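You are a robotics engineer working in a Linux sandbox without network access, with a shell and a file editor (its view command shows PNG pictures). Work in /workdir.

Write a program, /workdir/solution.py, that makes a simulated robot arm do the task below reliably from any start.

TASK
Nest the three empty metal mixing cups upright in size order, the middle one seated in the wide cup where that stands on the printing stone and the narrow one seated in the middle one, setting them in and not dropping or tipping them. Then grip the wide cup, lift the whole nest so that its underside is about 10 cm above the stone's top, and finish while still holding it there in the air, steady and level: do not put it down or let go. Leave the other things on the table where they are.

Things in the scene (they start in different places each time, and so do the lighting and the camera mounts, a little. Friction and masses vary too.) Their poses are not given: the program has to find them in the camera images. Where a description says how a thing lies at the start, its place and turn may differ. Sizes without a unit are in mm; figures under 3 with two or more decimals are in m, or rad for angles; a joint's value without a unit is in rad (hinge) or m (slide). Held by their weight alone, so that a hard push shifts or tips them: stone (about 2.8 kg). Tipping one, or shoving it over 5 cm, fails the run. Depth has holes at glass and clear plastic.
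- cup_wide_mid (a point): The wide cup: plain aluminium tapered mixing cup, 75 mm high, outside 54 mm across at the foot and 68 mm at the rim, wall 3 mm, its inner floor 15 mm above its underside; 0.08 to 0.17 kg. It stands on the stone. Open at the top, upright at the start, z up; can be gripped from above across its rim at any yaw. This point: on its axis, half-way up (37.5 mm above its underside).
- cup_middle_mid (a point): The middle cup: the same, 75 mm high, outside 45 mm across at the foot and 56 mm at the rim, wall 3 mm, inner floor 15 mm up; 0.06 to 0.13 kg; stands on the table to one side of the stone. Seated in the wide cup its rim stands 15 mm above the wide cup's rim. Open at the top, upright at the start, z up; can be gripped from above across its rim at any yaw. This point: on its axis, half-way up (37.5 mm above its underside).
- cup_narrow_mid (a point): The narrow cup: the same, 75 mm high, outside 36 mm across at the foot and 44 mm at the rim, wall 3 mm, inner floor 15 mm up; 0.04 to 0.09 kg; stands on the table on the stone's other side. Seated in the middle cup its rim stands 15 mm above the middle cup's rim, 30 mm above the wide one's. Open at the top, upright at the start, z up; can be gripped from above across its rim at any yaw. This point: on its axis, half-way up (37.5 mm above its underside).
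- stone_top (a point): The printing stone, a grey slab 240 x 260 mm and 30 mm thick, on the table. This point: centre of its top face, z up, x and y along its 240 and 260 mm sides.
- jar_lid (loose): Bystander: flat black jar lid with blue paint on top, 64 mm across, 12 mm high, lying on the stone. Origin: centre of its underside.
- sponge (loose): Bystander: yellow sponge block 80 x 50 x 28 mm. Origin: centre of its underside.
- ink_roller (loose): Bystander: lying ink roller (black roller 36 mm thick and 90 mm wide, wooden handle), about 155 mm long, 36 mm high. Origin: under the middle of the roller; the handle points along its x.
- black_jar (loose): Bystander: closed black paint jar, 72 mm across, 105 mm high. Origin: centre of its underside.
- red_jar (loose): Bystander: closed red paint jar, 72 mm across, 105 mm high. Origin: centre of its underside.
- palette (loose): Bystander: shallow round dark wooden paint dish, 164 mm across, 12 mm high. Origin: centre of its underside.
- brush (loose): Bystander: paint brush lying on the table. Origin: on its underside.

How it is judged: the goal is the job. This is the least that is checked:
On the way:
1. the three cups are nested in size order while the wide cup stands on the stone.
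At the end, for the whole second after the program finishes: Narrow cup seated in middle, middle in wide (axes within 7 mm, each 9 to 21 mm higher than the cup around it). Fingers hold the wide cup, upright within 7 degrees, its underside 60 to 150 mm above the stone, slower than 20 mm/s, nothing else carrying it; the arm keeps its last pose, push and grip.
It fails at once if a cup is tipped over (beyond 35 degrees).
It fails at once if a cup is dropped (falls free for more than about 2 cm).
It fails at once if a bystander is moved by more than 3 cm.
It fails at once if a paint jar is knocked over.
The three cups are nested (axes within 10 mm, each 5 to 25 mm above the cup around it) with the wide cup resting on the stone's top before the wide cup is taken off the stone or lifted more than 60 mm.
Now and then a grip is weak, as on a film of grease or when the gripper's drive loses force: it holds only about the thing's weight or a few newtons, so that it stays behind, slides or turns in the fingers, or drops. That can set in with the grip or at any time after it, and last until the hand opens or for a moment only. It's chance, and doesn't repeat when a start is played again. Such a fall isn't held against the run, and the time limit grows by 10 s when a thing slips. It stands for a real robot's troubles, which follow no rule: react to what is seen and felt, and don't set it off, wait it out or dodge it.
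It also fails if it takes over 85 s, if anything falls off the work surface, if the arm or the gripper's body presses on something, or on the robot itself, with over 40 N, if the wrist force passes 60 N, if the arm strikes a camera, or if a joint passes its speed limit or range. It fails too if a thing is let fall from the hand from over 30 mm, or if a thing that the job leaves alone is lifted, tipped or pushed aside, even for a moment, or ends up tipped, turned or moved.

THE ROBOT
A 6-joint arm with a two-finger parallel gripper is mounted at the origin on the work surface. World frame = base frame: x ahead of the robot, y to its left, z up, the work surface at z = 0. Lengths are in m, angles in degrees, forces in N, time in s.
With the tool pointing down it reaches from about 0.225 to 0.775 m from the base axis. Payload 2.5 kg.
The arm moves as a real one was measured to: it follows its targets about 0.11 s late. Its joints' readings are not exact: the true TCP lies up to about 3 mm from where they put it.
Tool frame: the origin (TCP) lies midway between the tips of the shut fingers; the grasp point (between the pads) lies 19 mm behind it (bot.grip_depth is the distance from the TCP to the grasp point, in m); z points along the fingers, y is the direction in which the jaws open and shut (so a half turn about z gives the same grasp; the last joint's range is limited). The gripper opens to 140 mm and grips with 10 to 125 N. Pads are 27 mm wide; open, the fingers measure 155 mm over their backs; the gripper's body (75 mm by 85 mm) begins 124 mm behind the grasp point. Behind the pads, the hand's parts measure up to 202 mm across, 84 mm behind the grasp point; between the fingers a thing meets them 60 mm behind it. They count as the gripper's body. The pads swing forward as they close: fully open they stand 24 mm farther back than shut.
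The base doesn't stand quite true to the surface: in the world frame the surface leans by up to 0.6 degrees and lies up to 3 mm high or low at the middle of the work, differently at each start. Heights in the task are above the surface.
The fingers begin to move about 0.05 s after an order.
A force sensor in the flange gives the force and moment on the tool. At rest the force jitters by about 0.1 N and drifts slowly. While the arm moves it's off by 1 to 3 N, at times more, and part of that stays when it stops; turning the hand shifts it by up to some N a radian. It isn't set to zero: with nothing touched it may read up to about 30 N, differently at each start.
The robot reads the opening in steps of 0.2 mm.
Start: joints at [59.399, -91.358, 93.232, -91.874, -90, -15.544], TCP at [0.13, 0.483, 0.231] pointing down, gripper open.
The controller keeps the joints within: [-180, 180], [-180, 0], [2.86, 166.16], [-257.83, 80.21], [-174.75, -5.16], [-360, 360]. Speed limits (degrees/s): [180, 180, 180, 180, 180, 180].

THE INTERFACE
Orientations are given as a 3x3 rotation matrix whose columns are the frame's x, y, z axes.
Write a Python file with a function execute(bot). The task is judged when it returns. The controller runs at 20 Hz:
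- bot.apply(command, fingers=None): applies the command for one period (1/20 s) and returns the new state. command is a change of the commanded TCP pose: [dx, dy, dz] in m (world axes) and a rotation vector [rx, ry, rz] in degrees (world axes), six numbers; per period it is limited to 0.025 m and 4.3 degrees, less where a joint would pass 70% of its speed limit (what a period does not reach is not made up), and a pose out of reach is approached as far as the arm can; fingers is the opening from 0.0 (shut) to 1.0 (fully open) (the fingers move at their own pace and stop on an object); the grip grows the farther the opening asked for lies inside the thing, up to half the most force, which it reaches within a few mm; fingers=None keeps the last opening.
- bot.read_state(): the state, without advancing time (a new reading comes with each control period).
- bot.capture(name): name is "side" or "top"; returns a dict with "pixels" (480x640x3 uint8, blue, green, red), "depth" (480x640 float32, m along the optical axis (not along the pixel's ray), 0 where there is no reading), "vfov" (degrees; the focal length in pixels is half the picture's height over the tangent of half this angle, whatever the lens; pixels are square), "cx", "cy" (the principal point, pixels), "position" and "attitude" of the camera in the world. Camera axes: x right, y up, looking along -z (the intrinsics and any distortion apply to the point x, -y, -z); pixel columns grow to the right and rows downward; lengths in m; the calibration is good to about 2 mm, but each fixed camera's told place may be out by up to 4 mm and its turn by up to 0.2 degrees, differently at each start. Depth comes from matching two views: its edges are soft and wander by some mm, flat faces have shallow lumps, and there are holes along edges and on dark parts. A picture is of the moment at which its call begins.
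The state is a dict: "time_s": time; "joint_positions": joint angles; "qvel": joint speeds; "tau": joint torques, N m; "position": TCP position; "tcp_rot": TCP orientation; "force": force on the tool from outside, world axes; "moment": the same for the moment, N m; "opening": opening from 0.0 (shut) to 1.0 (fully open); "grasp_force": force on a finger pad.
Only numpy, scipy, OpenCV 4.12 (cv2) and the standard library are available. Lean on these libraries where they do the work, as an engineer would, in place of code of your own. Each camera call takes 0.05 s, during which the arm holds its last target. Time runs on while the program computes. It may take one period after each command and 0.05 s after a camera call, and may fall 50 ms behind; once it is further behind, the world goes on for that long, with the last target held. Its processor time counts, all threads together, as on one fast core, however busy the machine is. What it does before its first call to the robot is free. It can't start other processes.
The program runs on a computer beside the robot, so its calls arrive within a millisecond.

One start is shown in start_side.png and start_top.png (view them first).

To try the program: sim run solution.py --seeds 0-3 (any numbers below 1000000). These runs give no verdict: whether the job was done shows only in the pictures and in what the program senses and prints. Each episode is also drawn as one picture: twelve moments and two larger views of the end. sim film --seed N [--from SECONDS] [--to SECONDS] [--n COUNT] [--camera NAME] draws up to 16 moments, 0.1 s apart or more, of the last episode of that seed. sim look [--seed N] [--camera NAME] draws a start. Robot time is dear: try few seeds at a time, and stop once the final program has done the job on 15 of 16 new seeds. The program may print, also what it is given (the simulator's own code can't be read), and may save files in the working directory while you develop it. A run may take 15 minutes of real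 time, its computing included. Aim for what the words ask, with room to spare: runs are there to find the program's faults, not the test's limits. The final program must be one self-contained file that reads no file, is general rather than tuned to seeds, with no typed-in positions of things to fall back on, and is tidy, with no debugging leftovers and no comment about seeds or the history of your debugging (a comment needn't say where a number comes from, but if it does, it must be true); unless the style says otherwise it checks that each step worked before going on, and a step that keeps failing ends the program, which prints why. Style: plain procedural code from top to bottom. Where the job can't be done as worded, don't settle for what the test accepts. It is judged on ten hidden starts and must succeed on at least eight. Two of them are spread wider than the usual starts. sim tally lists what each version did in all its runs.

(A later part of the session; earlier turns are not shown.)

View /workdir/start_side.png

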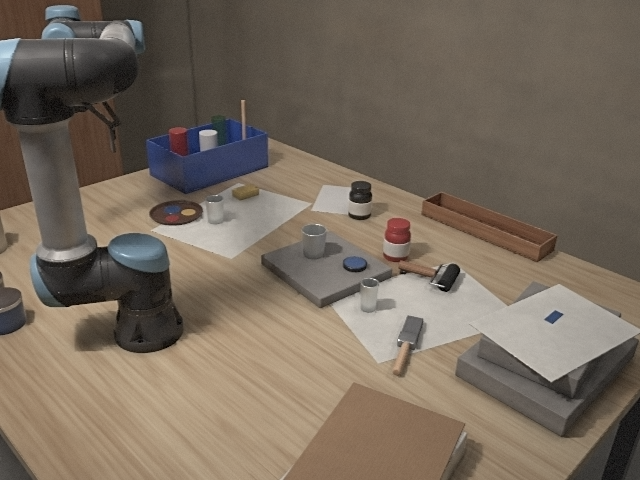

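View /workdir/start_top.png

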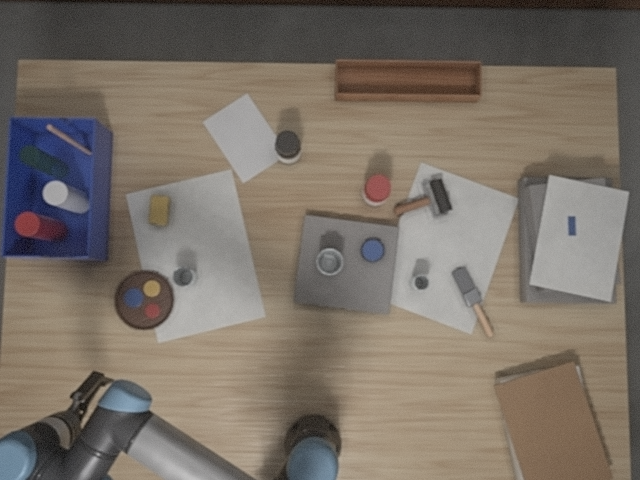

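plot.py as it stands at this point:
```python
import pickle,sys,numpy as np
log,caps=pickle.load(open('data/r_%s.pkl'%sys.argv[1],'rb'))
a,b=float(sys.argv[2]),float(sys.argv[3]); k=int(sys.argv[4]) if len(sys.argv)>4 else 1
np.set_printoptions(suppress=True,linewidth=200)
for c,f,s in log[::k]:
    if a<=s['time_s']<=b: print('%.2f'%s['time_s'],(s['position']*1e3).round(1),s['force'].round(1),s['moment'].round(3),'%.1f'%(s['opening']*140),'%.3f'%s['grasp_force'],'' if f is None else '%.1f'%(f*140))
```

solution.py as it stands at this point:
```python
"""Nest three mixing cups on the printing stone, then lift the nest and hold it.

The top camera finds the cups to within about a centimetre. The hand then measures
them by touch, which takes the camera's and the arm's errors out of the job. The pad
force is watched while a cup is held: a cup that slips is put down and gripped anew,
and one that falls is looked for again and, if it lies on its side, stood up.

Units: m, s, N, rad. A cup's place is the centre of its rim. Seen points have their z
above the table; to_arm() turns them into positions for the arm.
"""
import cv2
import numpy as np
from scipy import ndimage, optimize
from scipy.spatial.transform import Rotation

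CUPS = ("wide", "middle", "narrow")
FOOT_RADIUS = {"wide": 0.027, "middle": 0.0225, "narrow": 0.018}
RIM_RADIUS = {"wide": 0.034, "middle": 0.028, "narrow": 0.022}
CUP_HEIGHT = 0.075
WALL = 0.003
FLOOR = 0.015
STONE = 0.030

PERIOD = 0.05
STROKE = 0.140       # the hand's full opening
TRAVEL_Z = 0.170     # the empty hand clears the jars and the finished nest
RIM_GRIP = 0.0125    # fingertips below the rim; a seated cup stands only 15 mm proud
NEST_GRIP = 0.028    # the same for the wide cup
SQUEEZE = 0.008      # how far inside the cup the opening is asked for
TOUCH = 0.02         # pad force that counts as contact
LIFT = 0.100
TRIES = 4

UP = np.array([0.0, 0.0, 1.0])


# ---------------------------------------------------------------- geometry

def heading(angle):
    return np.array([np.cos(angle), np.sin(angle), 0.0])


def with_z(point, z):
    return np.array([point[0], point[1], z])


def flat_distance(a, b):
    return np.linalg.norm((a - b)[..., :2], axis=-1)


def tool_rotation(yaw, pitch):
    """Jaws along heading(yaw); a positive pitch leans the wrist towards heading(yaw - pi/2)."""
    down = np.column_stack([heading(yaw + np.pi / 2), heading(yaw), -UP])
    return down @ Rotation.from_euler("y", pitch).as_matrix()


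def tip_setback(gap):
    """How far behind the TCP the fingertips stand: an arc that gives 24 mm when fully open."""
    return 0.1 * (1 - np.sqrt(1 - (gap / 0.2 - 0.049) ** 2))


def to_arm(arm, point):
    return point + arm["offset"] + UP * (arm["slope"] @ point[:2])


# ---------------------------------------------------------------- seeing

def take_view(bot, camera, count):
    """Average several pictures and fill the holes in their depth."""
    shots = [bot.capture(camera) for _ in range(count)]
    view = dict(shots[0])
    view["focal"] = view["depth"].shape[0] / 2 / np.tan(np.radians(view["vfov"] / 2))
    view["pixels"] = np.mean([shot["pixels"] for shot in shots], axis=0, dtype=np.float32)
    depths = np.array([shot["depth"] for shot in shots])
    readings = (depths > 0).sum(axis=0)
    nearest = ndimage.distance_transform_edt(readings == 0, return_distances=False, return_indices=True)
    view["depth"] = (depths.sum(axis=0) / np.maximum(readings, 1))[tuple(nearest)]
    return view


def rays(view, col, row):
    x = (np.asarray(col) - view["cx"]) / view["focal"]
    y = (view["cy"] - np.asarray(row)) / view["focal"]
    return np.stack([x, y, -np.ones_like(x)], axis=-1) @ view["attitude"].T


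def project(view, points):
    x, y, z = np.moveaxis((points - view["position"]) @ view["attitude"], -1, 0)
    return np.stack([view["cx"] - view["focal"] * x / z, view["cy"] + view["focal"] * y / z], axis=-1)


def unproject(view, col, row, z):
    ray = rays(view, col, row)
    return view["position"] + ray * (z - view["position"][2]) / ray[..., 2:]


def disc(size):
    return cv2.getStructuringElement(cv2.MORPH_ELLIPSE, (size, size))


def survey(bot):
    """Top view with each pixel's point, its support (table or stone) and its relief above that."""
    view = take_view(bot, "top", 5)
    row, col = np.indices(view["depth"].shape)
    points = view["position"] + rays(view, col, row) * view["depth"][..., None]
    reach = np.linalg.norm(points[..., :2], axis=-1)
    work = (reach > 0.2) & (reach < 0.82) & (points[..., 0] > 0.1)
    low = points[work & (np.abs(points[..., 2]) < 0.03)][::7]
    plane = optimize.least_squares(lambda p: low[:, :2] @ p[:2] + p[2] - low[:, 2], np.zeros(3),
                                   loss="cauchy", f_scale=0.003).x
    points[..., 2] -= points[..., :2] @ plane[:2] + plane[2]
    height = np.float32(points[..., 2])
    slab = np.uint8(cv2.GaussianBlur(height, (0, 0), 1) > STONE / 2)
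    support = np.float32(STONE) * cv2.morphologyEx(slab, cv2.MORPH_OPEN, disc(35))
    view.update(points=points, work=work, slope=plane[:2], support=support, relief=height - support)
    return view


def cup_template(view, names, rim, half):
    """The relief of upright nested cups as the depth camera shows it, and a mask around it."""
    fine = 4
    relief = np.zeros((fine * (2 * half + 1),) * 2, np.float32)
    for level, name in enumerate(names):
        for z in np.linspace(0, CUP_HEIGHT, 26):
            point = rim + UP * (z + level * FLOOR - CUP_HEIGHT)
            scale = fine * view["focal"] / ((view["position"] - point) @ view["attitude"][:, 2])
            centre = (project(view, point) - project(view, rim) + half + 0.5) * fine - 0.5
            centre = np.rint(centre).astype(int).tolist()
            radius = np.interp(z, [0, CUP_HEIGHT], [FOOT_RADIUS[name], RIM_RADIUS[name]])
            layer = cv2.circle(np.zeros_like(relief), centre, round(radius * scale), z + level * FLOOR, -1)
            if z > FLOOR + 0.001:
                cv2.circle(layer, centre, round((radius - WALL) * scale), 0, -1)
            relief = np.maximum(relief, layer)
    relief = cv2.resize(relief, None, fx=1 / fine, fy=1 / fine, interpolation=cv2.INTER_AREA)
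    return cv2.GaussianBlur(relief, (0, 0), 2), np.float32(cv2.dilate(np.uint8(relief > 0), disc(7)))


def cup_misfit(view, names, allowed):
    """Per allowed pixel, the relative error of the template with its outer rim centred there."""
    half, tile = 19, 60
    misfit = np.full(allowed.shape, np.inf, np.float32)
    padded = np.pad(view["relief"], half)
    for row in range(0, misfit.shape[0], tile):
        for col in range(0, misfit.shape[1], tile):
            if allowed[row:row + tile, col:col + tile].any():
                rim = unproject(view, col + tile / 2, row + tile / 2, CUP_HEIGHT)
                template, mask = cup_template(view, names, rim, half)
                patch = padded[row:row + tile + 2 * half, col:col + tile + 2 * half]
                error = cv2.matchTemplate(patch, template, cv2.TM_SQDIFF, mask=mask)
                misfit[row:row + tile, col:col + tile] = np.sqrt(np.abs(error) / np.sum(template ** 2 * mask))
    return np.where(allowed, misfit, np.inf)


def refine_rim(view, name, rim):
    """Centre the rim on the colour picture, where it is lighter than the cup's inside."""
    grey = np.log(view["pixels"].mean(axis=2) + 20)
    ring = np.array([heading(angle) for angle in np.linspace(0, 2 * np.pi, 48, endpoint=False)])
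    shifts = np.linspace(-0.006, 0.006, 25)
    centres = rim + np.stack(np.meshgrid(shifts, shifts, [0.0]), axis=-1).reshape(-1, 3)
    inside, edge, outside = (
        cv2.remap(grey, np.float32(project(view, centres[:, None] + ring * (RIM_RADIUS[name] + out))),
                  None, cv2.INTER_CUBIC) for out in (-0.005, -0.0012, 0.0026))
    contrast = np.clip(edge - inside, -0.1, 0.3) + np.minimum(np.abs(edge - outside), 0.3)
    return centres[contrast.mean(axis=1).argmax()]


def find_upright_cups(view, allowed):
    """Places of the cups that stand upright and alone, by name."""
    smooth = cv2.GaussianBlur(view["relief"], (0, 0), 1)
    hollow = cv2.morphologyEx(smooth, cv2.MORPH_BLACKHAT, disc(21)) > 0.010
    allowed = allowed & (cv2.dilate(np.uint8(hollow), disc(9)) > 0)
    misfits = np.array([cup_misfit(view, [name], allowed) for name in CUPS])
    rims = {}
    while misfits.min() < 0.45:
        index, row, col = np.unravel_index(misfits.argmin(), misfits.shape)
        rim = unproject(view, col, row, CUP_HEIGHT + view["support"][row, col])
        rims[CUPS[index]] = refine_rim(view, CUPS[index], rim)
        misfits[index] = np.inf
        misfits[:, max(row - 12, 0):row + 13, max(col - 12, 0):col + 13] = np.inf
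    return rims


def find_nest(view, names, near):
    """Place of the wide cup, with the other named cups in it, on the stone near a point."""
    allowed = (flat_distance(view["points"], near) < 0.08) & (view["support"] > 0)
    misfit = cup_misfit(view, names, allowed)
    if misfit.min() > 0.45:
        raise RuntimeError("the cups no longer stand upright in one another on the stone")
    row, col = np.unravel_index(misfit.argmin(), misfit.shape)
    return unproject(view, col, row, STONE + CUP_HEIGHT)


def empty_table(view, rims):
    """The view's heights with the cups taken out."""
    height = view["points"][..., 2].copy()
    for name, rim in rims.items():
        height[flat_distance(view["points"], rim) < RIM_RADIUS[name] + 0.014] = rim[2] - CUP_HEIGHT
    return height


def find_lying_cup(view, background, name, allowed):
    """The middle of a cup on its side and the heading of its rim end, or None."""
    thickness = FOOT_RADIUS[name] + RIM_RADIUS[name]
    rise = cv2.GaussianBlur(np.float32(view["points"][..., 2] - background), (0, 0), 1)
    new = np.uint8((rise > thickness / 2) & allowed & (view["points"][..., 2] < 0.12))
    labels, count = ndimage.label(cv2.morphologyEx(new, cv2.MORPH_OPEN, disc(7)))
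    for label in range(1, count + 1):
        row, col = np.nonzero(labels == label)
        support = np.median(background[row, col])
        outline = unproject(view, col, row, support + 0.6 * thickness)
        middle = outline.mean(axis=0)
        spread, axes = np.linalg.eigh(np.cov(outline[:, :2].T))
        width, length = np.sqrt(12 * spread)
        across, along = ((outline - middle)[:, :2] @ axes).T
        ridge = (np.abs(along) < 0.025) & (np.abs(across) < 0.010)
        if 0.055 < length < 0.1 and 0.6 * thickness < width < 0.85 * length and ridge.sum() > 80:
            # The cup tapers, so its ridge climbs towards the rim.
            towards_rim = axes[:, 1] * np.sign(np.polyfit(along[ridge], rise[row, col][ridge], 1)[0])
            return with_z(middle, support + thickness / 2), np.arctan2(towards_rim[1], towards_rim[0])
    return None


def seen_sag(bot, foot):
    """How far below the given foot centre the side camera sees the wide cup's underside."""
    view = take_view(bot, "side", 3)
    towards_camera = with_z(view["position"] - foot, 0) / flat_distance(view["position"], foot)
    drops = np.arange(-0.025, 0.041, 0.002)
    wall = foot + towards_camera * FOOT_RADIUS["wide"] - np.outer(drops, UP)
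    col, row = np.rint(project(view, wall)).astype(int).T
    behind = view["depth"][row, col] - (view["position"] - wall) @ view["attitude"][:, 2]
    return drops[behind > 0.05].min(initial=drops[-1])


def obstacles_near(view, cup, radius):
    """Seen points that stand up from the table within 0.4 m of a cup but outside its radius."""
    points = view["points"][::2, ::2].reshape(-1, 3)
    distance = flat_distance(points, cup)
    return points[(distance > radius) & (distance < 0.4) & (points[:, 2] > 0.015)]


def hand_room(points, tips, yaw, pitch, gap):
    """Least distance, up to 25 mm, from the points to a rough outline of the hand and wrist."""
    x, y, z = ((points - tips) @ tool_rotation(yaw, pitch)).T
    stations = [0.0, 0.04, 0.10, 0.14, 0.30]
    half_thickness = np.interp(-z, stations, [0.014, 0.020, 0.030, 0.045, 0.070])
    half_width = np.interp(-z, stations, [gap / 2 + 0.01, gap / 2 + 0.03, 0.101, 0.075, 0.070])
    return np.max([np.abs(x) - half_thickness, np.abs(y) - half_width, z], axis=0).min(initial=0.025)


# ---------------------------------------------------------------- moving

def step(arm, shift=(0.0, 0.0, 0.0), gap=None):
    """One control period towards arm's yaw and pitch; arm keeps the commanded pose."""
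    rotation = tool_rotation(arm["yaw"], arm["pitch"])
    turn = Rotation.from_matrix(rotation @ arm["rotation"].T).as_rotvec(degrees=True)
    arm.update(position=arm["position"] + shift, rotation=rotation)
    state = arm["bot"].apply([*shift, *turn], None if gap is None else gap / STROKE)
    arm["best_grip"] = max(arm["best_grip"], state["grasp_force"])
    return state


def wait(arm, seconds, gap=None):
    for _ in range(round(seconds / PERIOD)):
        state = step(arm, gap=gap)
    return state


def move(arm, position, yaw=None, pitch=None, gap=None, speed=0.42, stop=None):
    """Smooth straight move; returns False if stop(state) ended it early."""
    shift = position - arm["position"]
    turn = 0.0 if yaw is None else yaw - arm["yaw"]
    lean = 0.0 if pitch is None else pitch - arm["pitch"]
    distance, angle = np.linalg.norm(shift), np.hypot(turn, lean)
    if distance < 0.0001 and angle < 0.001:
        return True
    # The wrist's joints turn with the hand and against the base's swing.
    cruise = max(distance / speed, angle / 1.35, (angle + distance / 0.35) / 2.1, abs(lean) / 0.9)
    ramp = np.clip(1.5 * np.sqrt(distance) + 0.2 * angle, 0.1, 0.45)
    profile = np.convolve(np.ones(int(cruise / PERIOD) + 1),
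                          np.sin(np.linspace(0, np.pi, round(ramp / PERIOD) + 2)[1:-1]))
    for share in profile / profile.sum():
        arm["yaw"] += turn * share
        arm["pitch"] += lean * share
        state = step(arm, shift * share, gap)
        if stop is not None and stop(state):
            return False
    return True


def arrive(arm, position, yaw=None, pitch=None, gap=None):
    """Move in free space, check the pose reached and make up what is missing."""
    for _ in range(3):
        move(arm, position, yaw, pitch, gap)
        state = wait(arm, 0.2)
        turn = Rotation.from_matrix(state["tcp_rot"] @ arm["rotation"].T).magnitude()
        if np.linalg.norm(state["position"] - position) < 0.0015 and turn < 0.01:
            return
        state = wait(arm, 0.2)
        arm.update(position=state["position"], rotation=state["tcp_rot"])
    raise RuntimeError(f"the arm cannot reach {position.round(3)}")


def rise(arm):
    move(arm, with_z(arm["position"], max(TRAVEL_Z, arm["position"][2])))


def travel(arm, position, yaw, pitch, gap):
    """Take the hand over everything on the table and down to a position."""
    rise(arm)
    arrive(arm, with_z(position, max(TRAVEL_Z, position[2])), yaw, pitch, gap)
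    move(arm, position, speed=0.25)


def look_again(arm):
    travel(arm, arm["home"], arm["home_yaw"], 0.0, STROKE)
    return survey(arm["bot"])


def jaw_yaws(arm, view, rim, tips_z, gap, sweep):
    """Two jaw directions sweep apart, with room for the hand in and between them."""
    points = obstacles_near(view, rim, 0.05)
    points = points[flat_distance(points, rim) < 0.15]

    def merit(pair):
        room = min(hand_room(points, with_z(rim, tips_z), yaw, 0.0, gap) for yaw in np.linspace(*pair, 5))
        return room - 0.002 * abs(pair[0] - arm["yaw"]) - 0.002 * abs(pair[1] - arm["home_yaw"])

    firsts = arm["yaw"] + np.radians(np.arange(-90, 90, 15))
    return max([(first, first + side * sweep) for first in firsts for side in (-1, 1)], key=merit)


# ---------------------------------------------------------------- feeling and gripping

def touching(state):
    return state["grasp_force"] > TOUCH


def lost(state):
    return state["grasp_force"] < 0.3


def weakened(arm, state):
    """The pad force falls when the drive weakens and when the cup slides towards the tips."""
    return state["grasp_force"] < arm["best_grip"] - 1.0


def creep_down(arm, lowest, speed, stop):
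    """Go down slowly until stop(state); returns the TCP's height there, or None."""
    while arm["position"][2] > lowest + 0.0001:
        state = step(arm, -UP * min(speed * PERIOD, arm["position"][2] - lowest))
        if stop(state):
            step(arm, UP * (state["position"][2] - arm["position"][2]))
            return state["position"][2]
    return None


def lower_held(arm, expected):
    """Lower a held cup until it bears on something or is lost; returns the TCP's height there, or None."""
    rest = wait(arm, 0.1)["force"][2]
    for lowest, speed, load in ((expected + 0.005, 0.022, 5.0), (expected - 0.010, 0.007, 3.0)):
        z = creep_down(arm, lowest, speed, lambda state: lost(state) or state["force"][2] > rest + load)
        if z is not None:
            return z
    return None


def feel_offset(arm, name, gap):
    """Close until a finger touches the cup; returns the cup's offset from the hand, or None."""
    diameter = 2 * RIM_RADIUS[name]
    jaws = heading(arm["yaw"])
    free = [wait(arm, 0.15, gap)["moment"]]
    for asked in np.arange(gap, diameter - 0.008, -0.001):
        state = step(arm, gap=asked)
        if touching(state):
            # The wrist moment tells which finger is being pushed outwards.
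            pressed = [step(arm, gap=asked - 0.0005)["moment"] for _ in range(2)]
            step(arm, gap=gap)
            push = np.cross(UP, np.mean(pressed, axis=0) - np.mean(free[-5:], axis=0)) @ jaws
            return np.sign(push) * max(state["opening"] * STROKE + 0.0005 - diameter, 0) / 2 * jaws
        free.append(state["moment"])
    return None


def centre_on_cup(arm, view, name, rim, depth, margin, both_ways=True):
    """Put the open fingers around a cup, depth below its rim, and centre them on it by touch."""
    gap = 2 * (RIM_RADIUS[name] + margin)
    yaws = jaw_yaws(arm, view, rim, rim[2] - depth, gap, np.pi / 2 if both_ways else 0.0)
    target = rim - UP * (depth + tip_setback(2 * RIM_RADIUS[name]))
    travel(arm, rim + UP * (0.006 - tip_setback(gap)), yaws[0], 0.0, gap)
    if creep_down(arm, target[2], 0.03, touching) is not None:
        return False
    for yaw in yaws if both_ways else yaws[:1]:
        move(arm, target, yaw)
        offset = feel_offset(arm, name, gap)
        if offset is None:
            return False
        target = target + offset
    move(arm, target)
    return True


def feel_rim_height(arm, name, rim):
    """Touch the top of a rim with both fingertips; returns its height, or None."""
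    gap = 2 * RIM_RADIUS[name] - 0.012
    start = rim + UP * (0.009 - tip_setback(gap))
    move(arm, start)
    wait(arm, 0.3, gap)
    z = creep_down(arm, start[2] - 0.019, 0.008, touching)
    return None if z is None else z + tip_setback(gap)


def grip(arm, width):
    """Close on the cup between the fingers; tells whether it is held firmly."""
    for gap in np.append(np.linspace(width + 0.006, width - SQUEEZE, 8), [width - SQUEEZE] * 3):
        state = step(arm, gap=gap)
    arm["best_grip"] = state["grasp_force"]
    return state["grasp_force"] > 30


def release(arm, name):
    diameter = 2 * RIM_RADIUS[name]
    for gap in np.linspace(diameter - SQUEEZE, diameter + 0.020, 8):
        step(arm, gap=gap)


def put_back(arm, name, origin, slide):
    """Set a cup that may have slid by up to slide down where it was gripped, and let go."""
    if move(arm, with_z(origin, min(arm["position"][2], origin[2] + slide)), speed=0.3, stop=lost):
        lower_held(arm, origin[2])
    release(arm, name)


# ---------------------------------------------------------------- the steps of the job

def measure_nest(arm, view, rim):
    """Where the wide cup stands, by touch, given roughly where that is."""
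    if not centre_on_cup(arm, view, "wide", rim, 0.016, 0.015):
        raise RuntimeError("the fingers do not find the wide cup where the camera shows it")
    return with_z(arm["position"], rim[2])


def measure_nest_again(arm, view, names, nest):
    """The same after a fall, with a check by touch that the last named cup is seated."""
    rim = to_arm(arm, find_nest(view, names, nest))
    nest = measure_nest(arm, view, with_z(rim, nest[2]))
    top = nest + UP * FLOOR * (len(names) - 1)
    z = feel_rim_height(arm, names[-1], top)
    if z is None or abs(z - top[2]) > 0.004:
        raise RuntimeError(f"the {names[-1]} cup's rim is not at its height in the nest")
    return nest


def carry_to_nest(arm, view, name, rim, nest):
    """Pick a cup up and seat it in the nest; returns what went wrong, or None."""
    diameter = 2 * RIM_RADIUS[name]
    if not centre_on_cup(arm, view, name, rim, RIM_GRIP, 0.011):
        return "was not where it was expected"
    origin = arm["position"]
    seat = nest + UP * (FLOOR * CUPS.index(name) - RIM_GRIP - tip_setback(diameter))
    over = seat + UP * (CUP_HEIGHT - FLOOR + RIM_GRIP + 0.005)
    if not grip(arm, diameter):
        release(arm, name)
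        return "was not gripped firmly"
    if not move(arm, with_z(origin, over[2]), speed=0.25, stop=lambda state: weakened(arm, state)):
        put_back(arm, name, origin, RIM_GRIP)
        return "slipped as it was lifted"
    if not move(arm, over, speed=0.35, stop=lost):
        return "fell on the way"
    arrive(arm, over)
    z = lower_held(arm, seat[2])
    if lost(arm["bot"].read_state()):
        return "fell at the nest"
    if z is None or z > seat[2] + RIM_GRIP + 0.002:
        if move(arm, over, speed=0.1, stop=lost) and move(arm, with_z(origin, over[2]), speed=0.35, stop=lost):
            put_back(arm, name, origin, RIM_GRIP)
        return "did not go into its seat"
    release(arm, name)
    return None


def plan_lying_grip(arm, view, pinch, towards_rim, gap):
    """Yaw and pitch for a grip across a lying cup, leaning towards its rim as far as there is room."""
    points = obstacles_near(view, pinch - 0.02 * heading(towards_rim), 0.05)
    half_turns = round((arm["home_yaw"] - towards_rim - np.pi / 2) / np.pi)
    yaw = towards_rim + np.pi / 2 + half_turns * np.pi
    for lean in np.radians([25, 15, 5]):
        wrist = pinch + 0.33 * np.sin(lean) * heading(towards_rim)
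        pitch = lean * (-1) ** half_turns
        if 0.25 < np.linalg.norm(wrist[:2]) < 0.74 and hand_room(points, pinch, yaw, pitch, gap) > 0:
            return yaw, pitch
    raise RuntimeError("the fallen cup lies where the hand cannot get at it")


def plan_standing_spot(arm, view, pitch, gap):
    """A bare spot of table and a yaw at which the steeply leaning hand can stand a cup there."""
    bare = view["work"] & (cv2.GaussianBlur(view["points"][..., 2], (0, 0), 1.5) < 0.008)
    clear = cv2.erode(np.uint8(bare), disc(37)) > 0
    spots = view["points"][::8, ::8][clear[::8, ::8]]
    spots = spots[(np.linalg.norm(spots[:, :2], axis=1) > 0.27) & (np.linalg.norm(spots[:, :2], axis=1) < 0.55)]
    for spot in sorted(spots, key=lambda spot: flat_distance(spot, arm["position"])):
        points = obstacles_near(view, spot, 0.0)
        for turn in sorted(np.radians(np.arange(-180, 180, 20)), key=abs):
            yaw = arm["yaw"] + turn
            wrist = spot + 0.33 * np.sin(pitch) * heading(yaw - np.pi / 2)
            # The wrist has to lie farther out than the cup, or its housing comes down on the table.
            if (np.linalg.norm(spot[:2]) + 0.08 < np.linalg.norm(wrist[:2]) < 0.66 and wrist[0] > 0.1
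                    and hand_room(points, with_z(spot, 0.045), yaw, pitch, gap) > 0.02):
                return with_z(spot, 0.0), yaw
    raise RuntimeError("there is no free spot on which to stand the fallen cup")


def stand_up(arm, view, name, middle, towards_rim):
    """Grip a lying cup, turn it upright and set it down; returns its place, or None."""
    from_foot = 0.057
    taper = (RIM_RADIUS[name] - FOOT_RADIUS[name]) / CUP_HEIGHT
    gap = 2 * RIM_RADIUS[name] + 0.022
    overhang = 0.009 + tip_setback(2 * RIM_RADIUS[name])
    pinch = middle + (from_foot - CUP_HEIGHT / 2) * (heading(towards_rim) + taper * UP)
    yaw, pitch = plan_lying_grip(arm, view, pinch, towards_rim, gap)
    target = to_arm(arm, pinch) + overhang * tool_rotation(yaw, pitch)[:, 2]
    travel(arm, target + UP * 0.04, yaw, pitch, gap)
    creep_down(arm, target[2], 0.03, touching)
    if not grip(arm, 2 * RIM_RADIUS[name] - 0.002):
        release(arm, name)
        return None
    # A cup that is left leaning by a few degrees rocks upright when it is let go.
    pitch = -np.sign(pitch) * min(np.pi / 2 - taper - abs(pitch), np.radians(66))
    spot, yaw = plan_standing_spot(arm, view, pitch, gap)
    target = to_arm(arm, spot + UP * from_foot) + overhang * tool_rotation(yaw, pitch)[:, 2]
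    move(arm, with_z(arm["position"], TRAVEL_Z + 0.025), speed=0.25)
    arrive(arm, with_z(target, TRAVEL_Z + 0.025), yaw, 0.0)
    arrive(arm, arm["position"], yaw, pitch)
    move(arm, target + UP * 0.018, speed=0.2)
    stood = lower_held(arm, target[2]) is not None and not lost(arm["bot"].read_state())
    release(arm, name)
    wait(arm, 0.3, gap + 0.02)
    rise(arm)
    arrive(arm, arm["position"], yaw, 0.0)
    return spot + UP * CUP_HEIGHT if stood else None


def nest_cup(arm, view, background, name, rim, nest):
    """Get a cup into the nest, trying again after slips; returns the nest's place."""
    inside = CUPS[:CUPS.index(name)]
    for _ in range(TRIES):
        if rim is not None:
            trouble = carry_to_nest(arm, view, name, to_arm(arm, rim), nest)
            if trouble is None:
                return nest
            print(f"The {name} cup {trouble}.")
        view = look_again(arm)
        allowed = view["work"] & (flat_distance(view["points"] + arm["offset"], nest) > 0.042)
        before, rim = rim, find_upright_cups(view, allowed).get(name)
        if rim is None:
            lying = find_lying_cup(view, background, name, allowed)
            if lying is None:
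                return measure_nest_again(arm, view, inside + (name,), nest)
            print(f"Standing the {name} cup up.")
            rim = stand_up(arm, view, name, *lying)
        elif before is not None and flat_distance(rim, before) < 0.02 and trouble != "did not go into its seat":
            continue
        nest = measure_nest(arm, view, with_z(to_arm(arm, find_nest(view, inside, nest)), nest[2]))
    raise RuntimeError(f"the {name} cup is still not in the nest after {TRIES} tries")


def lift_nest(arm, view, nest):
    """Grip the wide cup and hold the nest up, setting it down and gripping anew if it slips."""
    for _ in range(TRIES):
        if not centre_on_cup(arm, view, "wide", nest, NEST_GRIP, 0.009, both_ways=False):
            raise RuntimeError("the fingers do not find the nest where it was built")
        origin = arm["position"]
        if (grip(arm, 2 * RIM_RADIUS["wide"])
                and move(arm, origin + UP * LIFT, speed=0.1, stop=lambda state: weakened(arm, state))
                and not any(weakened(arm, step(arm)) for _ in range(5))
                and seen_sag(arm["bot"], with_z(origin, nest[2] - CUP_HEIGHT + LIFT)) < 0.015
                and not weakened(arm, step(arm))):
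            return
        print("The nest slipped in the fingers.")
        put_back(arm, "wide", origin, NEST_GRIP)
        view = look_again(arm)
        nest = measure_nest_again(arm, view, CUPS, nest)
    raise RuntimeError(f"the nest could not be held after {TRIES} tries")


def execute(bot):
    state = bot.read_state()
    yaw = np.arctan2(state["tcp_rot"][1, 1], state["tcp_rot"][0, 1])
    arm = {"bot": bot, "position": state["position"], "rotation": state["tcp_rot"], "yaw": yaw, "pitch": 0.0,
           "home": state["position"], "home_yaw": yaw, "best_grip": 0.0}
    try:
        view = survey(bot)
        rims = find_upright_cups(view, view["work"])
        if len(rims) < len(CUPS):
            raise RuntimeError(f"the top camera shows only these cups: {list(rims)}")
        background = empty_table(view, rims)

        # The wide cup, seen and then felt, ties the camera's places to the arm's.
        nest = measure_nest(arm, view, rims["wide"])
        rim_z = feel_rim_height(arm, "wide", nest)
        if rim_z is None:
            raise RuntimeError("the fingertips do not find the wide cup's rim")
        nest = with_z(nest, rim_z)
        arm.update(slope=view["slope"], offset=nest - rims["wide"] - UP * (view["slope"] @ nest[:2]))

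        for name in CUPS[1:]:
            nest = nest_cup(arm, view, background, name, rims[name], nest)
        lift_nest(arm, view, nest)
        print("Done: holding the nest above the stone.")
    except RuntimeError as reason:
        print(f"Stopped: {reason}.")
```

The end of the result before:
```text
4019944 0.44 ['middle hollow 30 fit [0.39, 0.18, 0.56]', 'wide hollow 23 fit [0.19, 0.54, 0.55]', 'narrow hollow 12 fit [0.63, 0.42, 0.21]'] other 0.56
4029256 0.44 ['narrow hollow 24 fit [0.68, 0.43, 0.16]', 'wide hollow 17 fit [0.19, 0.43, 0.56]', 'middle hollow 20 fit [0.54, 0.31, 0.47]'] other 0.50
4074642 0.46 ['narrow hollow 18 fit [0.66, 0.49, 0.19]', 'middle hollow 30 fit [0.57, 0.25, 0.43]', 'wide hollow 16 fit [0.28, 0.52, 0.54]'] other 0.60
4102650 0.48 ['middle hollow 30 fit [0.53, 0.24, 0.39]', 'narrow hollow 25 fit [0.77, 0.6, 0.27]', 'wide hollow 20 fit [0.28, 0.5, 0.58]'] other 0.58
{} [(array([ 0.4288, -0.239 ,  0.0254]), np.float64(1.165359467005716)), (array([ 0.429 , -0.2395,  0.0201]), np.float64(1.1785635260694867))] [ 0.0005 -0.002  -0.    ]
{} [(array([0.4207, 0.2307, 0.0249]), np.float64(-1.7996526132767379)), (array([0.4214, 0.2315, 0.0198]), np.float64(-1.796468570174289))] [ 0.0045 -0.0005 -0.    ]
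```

```bash
cd /workdir; python3 - <<'E'
s=open('solution.py').read()
def rep(a,b):
    global s
    assert s.count(a)==1,a
    s=s.replace(a,b)
rep('disc(21)) > 0.010','disc(21)) > 0.006')
rep('''def empty_table(view, rims):
    """The view's heights with the cups taken out."""
    height = view["points"][..., 2].copy()
    for name, rim in rims.items():
        height[flat_distance(view["points"], rim) < RIM_RADIUS[name] + 0.014] = rim[2] - CUP_HEIGHT
    return height
''','''def without_cup(view, height, name, rim):
    """A map of heights with the cup that stands at rim taken out."""
    return np.where(flat_distance(view["points"], rim) < RIM_RADIUS[name] + 0.014, rim[2] - CUP_HEIGHT, height)
''')
rep('''        allowed = view["work"] & (flat_distance(view["points"] + arm["offset"], nest) > 0.042)
        before, rim = rim, find_upright_cups(view, allowed).get(name)
''','''        changed = cv2.dilate(np.uint8(view["points"][..., 2] - background > 0.02), disc(25)) > 0
        allowed = changed & view["work"] & (flat_distance(view["points"] + arm["offset"], nest) > 0.042)
        rim = find_upright_cups(view, allowed).get(name)
''')
rep('''        elif before is not None and flat_distance(rim, before) < 0.02 and trouble != "did not go into its seat":
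            continue
''','')
rep('''        background = empty_table(view, rims)
''','')
rep('''        for name in CUPS[1:]:
''','''        background = view["points"][..., 2]
        for name in CUPS[1:]:
            background = without_cup(view, background, name, rims[name])
''')
open('solution.py','w').write(s)
E
cat solution.py wrap.txt > dev.py; sim run dev.py --seeds 4-9
```

```text
seed 4: ran (48.88 s, 0.38 s of it while the program computed)
  peaks (forces smoothed over 0.04 s; joint_speed as a share of its limit): {'wrist_N': 10.09, 'joint_speed': 0.57}
  printed:
      8.9 centre_on_cup ('wide', True, array([3.9, 1.8]))
      10.1 feel_rim_height 5.1
      18.2 centre_on_cup ('middle', True, array([-1.6, -0.9]))
      25.6 lower_held 0.2
      33.6 centre_on_cup ('narrow', True, array([ 1.5, -1.1]))
      40.9 lower_held 0.8
      45.1 centre_on_cup ('wide', True, array([0., 0.]))
      47.5 seen_sag 0.0030000000000000235
    Done: holding the nest above the stone.
    TAG 4045146 force dips []
seed 5: ran (43.44 s, 0.34 s of it while the program computed)
  peaks (forces smoothed over 0.04 s; joint_speed as a share of its limit): {'wrist_N': 29.11, 'joint_speed': 0.41}
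  printed:
      9.1 centre_on_cup ('wide', True, array([ 2.6, -1. ]))
      10.8 feel_rim_height 1.4
      18.4 centre_on_cup ('middle', True, array([-1.2, -1.4]))
      25.3 lower_held 0.8
      33.3 centre_on_cup ('narrow', True, array([-0.4, -0. ]))
      40.2 lower_held 0.7
      42.1 centre_on_cup ('wide', False, array([-0., -0.]))
    Stopped: the fingers do not find the nest where it was built.
    TAG 4041675 force dips []
seed 6: ran (44.33 s, 0.38 s of it while the program computed)
  peaks (forces smoothed over 0.04 s; joint_speed as a share of its limit): {'wrist_N': 39.68, 'joint_speed': 0.6}
  printed:
      9.0 centre_on_cup ('wide', True, array([2.1, 2.8]))
      10.2 feel_rim_height 5.1
      18.5 centre_on_cup ('middle', True, array([-1.6, -0.9]))
      25.8 lower_held 2.3
      34.0 centre_on_cup ('narrow', True, array([ 2.2, -0. ]))
      41.2 lower_held -0.2
      43.0 centre_on_cup ('wide', False, array([ 0., -0.]))
    Stopped: the fingers do not find the nest where it was built.
    TAG 4426384 force dips []
seed 7: ran (63.66 s, 0.56 s of it while the program computed)
  peaks (forces smoothed over 0.04 s; joint_speed as a share of its limit): {'wrist_N': 28.94, 'joint_speed': 0.58}
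  printed:
      9.3 centre_on_cup ('wide', True, array([-0.9,  1.6]))
      10.8 feel_rim_height 3.0
      18.6 centre_on_cup ('middle', True, array([2.8, 1.3]))
      25.6 lower_held 0.4
      33.2 centre_on_cup ('narrow', True, array([ 2.4, -0.1]))
    The narrow cup was not gripped firmly.
      37.8 find_nest [ 0.5114 -0.0362  0.105 ]
      46.2 centre_on_cup ('wide', True, array([2.9, 1.5]))
      53.5 centre_on_cup ('narrow', True, array([ 2. , -1.3]))
      60.4 lower_held 0.6
      62.3 centre_on_cup ('wide', False, array([0., 0.]))
    Stopped: the fingers do not find the nest where it was built.
    TAG 3852902 force dips []
seed 8: ran (65.83 s, 0.47 s of it while the program computed)
  peaks (forces smoothed over 0.04 s; joint_speed as a share of its limit): {'wrist_N': 31.37, 'joint_speed': 0.51}
  printed:
      9.0 centre_on_cup ('wide', True, array([-0.2,  2.4]))
      10.6 feel_rim_height 1.8
      18.8 centre_on_cup ('middle', True, array([-1.1, -1. ]))
      21.0 lower_held None
    The middle cup slipped as it was lifted.
      23.9 find_nest [0.4576 0.1668 0.105 ]
      32.4 centre_on_cup ('wide', True, array([-1.2,  0.6]))
      40.4 centre_on_cup ('middle', True, array([-0.8, -0.8]))
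      47.1 lower_held 0.9
      55.2 centre_on_cup ('narrow', True, array([ 1.7, -1.7]))
      62.6 lower_held 0.4
      64.5 centre_on_cup ('wide', False, array([-0., -0.]))
    Stopped: the fingers do not find the nest where it was built.
    TAG 4311593 force dips []
seed 9: ran (44.54 s, 0.54 s of it while the program computed)
  peaks (forces smoothed over 0.04 s; joint_speed as a share of its limit): {'wrist_N': 27.01, 'joint_speed': 0.53}
  printed:
      9.0 centre_on_cup ('wide', True, array([-4.7, -1.1]))
      10.7 feel_rim_height 1.4
      18.8 centre_on_cup ('middle', True, array([ 2. , -1.4]))
      25.7 lower_held 0.9
      34.2 centre_on_cup ('narrow', True, array([ 1.2, -0.3]))
      41.2 lower_held 0.5
      43.2 centre_on_cup ('wide', False, array([0., 0.]))
    Stopped: the fingers do not find the nest where it was built.
    TAG 4131957 force dips []
seed 4 drawn, picture: /workdir/pics/film_17_4.png
seed 5 drawn, picture: /workdir/pics/film_17_5.png
seed 6 drawn, picture: /workdir/pics/film_17_6.png
seed 7 drawn, picture: /workdir/pics/film_17_7.png
seed 8 drawn, picture: /workdir/pics/film_17_8.png
seed 9 drawn, picture: /workdir/pics/film_17_9.png
6 run
```

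```bash
cd /workdir; python3 plot.py 3852902 33.2 34.4; echo; python3 plot.py 4311593 18.9 21.6; echo;  python3 plot.py 4426384 42.4 43.2
```

```text
33.22 [ 481.4 -213.2   62.5] [  2.1 -12.    1.4] [-0.263 -0.063 -0.118] 64.7 0.000 
33.27 [ 481.5 -213.4   62.5] [  2.5 -12.4   1.3] [-0.282 -0.069 -0.125] 65.9 0.000 50.0
33.32 [ 481.6 -213.6   62.5] [  2.6 -12.5   1.6] [-0.28  -0.071 -0.114] 56.1 0.000 48.0
33.37 [ 481.6 -213.7   62.5] [  2.7 -12.2   1.3] [-0.272 -0.06  -0.122] 48.3 0.000 46.0
33.42 [ 481.6 -213.7   62.5] [  3.  -11.9   1.3] [-0.266 -0.067 -0.119] 46.1 0.000 44.0
33.47 [ 481.6 -213.7   62.5] [  2.7 -12.    1.6] [-0.177 -0.039 -0.116] 44.0 0.129 42.0
33.52 [ 481.6 -213.8   62.6] [  2.4 -12.1   3.1] [-0.096  0.04  -0.125] 42.3 8.259 40.0
33.57 [ 481.7 -213.8   62.7] [  2.1 -11.8   5.1] [ 0.014  0.221 -0.129] 41.0 26.991 38.0
33.62 [ 481.8 -213.9   62.9] [  1.6 -11.5   7.2] [ 0.165  0.411 -0.128] 39.8 47.429 36.0
33.67 [ 481.9 -213.9   63. ] [  1.4 -11.3   8.2] [ 0.122  0.397 -0.125] 39.0 61.510 36.0
33.72 [ 481.8 -214.    62.9] [  1.9 -11.5   6.6] [-0.151  0.178 -0.143] 38.8 62.039 36.0
33.77 [ 481.8 -213.9   62.8] [  2.9 -12.2   0.1] [-0.277 -0.068 -0.118] 40.8 26.478 36.0
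33.82 [ 481.6 -213.8   62.6] [  2.5 -12.9   1. ] [-0.336 -0.056 -0.126] 42.3 4.336 36.0
33.87 [ 481.6 -213.8   62.5] [  2.7 -12.8   1.4] [-0.308 -0.082 -0.131] 42.5 2.390 40.0
33.92 [ 481.7 -213.9   62.7] [  1.9 -12.2   4.7] [-0.074  0.222 -0.114] 41.0 24.910 44.0
33.97 [ 481.6 -213.8   62.6] [  2.7 -12.5   1. ] [-0.279 -0.067 -0.124] 43.8 0.000 48.0
34.02 [ 481.6 -213.8   62.5] [  2.6 -12.6   0.6] [-0.288 -0.068 -0.126] 47.8 0.000 52.0
34.07 [ 481.6 -213.7   62.5] [  2.6 -12.7   1.3] [-0.282 -0.065 -0.121] 51.8 0.000 56.0
34.12 [ 481.6 -213.8   62.5] [  2.5 -12.7   1. ] [-0.283 -0.068 -0.117] 55.8 0.000 60.0
34.17 [ 481.6 -213.8   62.5] [  2.9 -12.7   1.1] [-0.286 -0.067 -0.121] 59.8 0.000 64.0
34.22 [ 481.6 -213.7   62.5] [  2.5 -12.7   0.9] [-0.291 -0.068 -0.119] 63.7 0.000 
34.27 [ 481.5 -213.7   62.8] [  3.2 -12.7   0.3] [-0.284 -0.062 -0.126] 63.9 0.000 
34.32 [ 481.5 -213.6   64. ] [  2.8 -12.9  -0.2] [-0.289 -0.068 -0.125] 64.1 0.000 
34.37 [ 481.4 -213.6   66.8] [  1.9 -12.9  -0.9] [-0.297 -0.043 -0.121] 64.1 0.000 

18.93 [399.7 304.6  61.7] [-0.3  1.2  7.7] [-0.097  0.114 -0.014] 60.4 0.000 58.0
18.98 [399.7 304.6  61.7] [-0.7  0.6  7.7] [-0.094  0.102 -0.017] 58.1 0.000 56.0
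19.02 [399.7 304.7  61.7] [-0.6  0.4  8.1] [-0.08   0.219 -0.014] 56.1 0.287 54.0
19.07 [399.8 304.7  61.9] [-1.6  0.5 11.8] [-0.255  0.515 -0.012] 54.4 12.691 52.0
19.12 [399.9 304.8  62.1] [-2.3 -0.1 14.7] [-0.325  0.761 -0.01 ] 53.1 31.555 50.0
19.18 [400.  304.8  62.3] [-2.8 -0.3 17.9] [-0.385  0.989 -0.009] 52.0 51.854 48.0
19.23 [400.1 304.9  62.4] [-2.  -0.  18.7] [-0.32   0.913 -0.001] 51.3 61.406 48.0
19.27 [400.1 304.9  62.4] [-2.2  0.  18.6] [-0.323  0.913 -0.001] 51.3 61.416 48.0
19.32 [400.1 304.8  62.3] [-0.9  0.7 15.1] [-0.123  0.333 -0.049] 50.8 58.316 48.0
19.38 [399.9 304.7  62.1] [0.2 0.7 6.7] [-0.11   0.129 -0.017] 53.0 20.697 
19.43 [399.6 304.6  62. ] [-0.8  0.7  7.4] [-0.11   0.155 -0.018] 53.8 7.519 
19.48 [399.6 304.6  62.1] [-0.5  0.9  7.7] [-0.097  0.155 -0.023] 53.9 6.319 
19.52 [399.6 304.6  62.2] [-0.2  0.9  7.8] [-0.085  0.146 -0.015] 53.9 6.188 
19.57 [399.7 304.7  62.1] [-0.5  1.   8.6] [-0.103  0.224 -0.019] 53.9 6.045 
19.62 [399.7 304.7  61.9] [-0.8  1.5  9. ] [-0.065  0.221 -0.022] 53.9 6.064 
19.68 [399.7 304.7  61.6] [-0.9  1.4  8.9] [-0.053  0.227 -0.016] 53.9 6.091 
19.73 [399.7 304.7  61.3] [-0.8  1.1  8.9] [-0.071  0.216 -0.017] 53.9 6.121 
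19.77 [399.7 304.7  61. ] [-0.6  0.8  8.7] [-0.07   0.213 -0.017] 53.9 6.152 
19.82 [399.7 304.7  60.6] [-1.   1.1  8.3] [-0.056  0.214 -0.014] 53.9 6.184 
19.88 [399.6 304.7  60.3] [-1.1  1.1  8.4] [-0.063  0.203 -0.025] 53.9 6.216 
19.93 [399.7 304.7  59.9] [-1.  1.  9.] [-0.07   0.218 -0.017] 53.9 6.248 
19.98 [399.6 304.7  59.6] [-1.   0.8  8.5] [-0.06   0.215 -0.022] 53.9 6.188 
20.02 [399.7 304.7  59.2] [-1.   0.7  8.4] [-0.063  0.209 -0.016] 53.9 6.162 
20.07 [399.7 304.7  58.9] [-1.5  1.   8.9] [-0.054  0.215 -0.024] 53.9 6.158 
20.12 [399.6 304.7  58.5] [-1.   0.9  8.6] [-0.072  0.207 -0.027] 53.9 6.155 
20.18 [399.7 304.7  58.2] [-1.2  0.6  8.6] [-0.062  0.208 -0.018] 53.9 6.154 
20.23 [399.6 304.7  57.8] [-0.6  1.1  8.3] [-0.066  0.219 -0.026] 53.9 6.155 
20.27 [399.7 304.7  57.5] [-0.9  0.5  8.9] [-0.059  0.212 -0.009] 53.9 6.156 
20.32 [399.6 304.7  57.1] [-0.6  0.1  8.9] [-0.056  0.214 -0.006] 53.9 6.155 
20.38 [399.7 304.7  56.8] [-0.8  0.1  9. ] [-0.062  0.206 -0.008] 53.9 6.155 
20.43 [399.7 304.7  56.4] [-0.9  0.1  8.7] [-0.063  0.207 -0.008] 53.9 6.155 
20.48 [399.7 304.7  56.1] [-0.8 -0.2  8.6] [-0.065  0.206  0.005] 53.9 6.156 
20.52 [399.7 304.7  55.7] [-0.9 -0.1  8.6] [-0.059  0.211 -0.005] 53.9 6.155 
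20.57 [399.7 304.7  55.4] [-0.3  0.5  8.5] [-0.066  0.21  -0.001] 53.9 6.155 
20.62 [399.7 304.7  55. ] [-0.7  0.4  8.3] [-0.062  0.209 -0.018] 53.9 6.155 
20.68 [399.7 304.7  54.7] [-0.4  1.   8.2] [-0.056  0.206 -0.018] 53.9 6.155 
20.73 [399.6 304.7  54.3] [-0.7  0.8  8.6] [-0.068  0.206 -0.018] 53.9 6.156 
20.77 [399.7 304.7  54. ] [-0.5  0.8  8.6] [-0.06   0.218 -0.014] 53.9 6.155 
20.82 [399.7 304.7  53.6] [-0.9  0.6  8.8] [-0.063  0.216 -0.024] 53.9 6.155 
20.88 [399.7 304.7  53.3] [-0.6  0.7  9.1] [-0.067  0.213 -0.013] 53.9 6.155 
20.93 [399.7 304.7  52.9] [-0.7  1.1  9. ] [-0.071  0.217 -0.013] 53.9 6.155 
20.98 [399.7 304.7  52.6] [-0.8  0.5  9. ] [-0.067  0.218 -0.011] 53.9 6.155 
21.02 [399.6 304.7  52.2] [-1.   0.7  9.2] [-0.066  0.205 -0.011] 53.9 6.156 48.0
21.07 [399.6 304.7  52. ] [-1.2  0.9  8.9] [-0.07   0.186 -0.014] 53.9 6.155 52.0
21.12 [399.8 304.7  52.1] [-2.3 -0.3 13.8] [-0.252  0.652 -0.003] 53.0 25.390 56.0
21.18 [399.7 304.7  51.9] [-0.2  0.2  8.1] [-0.094  0.117 -0.012] 55.9 0.000 60.0
21.23 [399.7 304.6  51.8] [-0.6  0.2  7.9] [-0.093  0.117 -0.011] 59.8 0.000 64.0
21.27 [399.7 304.6  51.8] [-0.3  0.3  7.8] [-0.087  0.108 -0.004] 63.7 0.000 68.0
21.32 [399.7 304.6  51.8] [-0.6  0.1  8. ] [-0.091  0.108 -0.014] 67.9 0.000 72.0
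21.38 [399.7 304.6  51.8] [-0.5  0.3  8.1] [-0.095  0.115 -0.009] 71.9 0.000 76.0
21.43 [399.7 304.6  51.8] [-0.7  0.2  8.1] [-0.093  0.108 -0.018] 75.9 0.000 
21.48 [399.6 304.6  52.2] [-0.1  0.4  7.5] [-0.085  0.111 -0.009] 76.0 0.000 
21.52 [399.5 304.6  53.5] [0.  0.5 6.3] [-0.086  0.102 -0.004] 76.0 0.000 
21.57 [399.4 304.5  56.6] [-0.3  0.2  6.3] [-0.087  0.108 -0.008] 76.0 0.000 

42.42 [437.4  63.  160.5] [-6.2 13.7  3. ] [0.351 0.141 0.232] 64.1 0.000 
42.48 [437.4  63.  153.4] [-7.  12.9  2.8] [0.352 0.154 0.218] 64.1 0.000 
42.52 [437.4  63.  144.6] [-6.2 13.4  1.2] [0.356 0.138 0.237] 64.1 0.000 
42.58 [437.3  63.  135.1] [-5.8 13.8  0.6] [0.356 0.133 0.248] 64.1 0.000 
42.62 [437.1  63.  126.3] [-6.7 12.4  1.6] [0.304 0.109 0.209] 64.1 0.000 
42.67 [436.9  63.1 119.1] [-6.  12.6  0.3] [0.34  0.137 0.22 ] 64.1 0.000 
42.73 [436.8  63.1 114. ] [-5.9 13.3 -0.2] [0.37  0.158 0.225] 64.1 0.000 
42.77 [436.8  63.1 110.9] [-5.9 13.2  1.2] [0.345 0.154 0.223] 64.1 0.000 
42.83 [436.9  63.1 108.9] [-5.9 12.8  1.1] [0.344 0.149 0.215] 64.1 0.000 
42.88 [436.9  63.1 107.3] [-6.6 13.   1.7] [0.34  0.134 0.225] 64.1 0.000 
42.92 [437.1  63.  105.9] [-12.2  13.3  28.4] [0.578 2.945 0.189] 64.1 13.458 
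42.98 [437.4  63.  105.5] [-21.2  14.9  50. ] [1.052 6.657 0.144] 64.1 24.196
```

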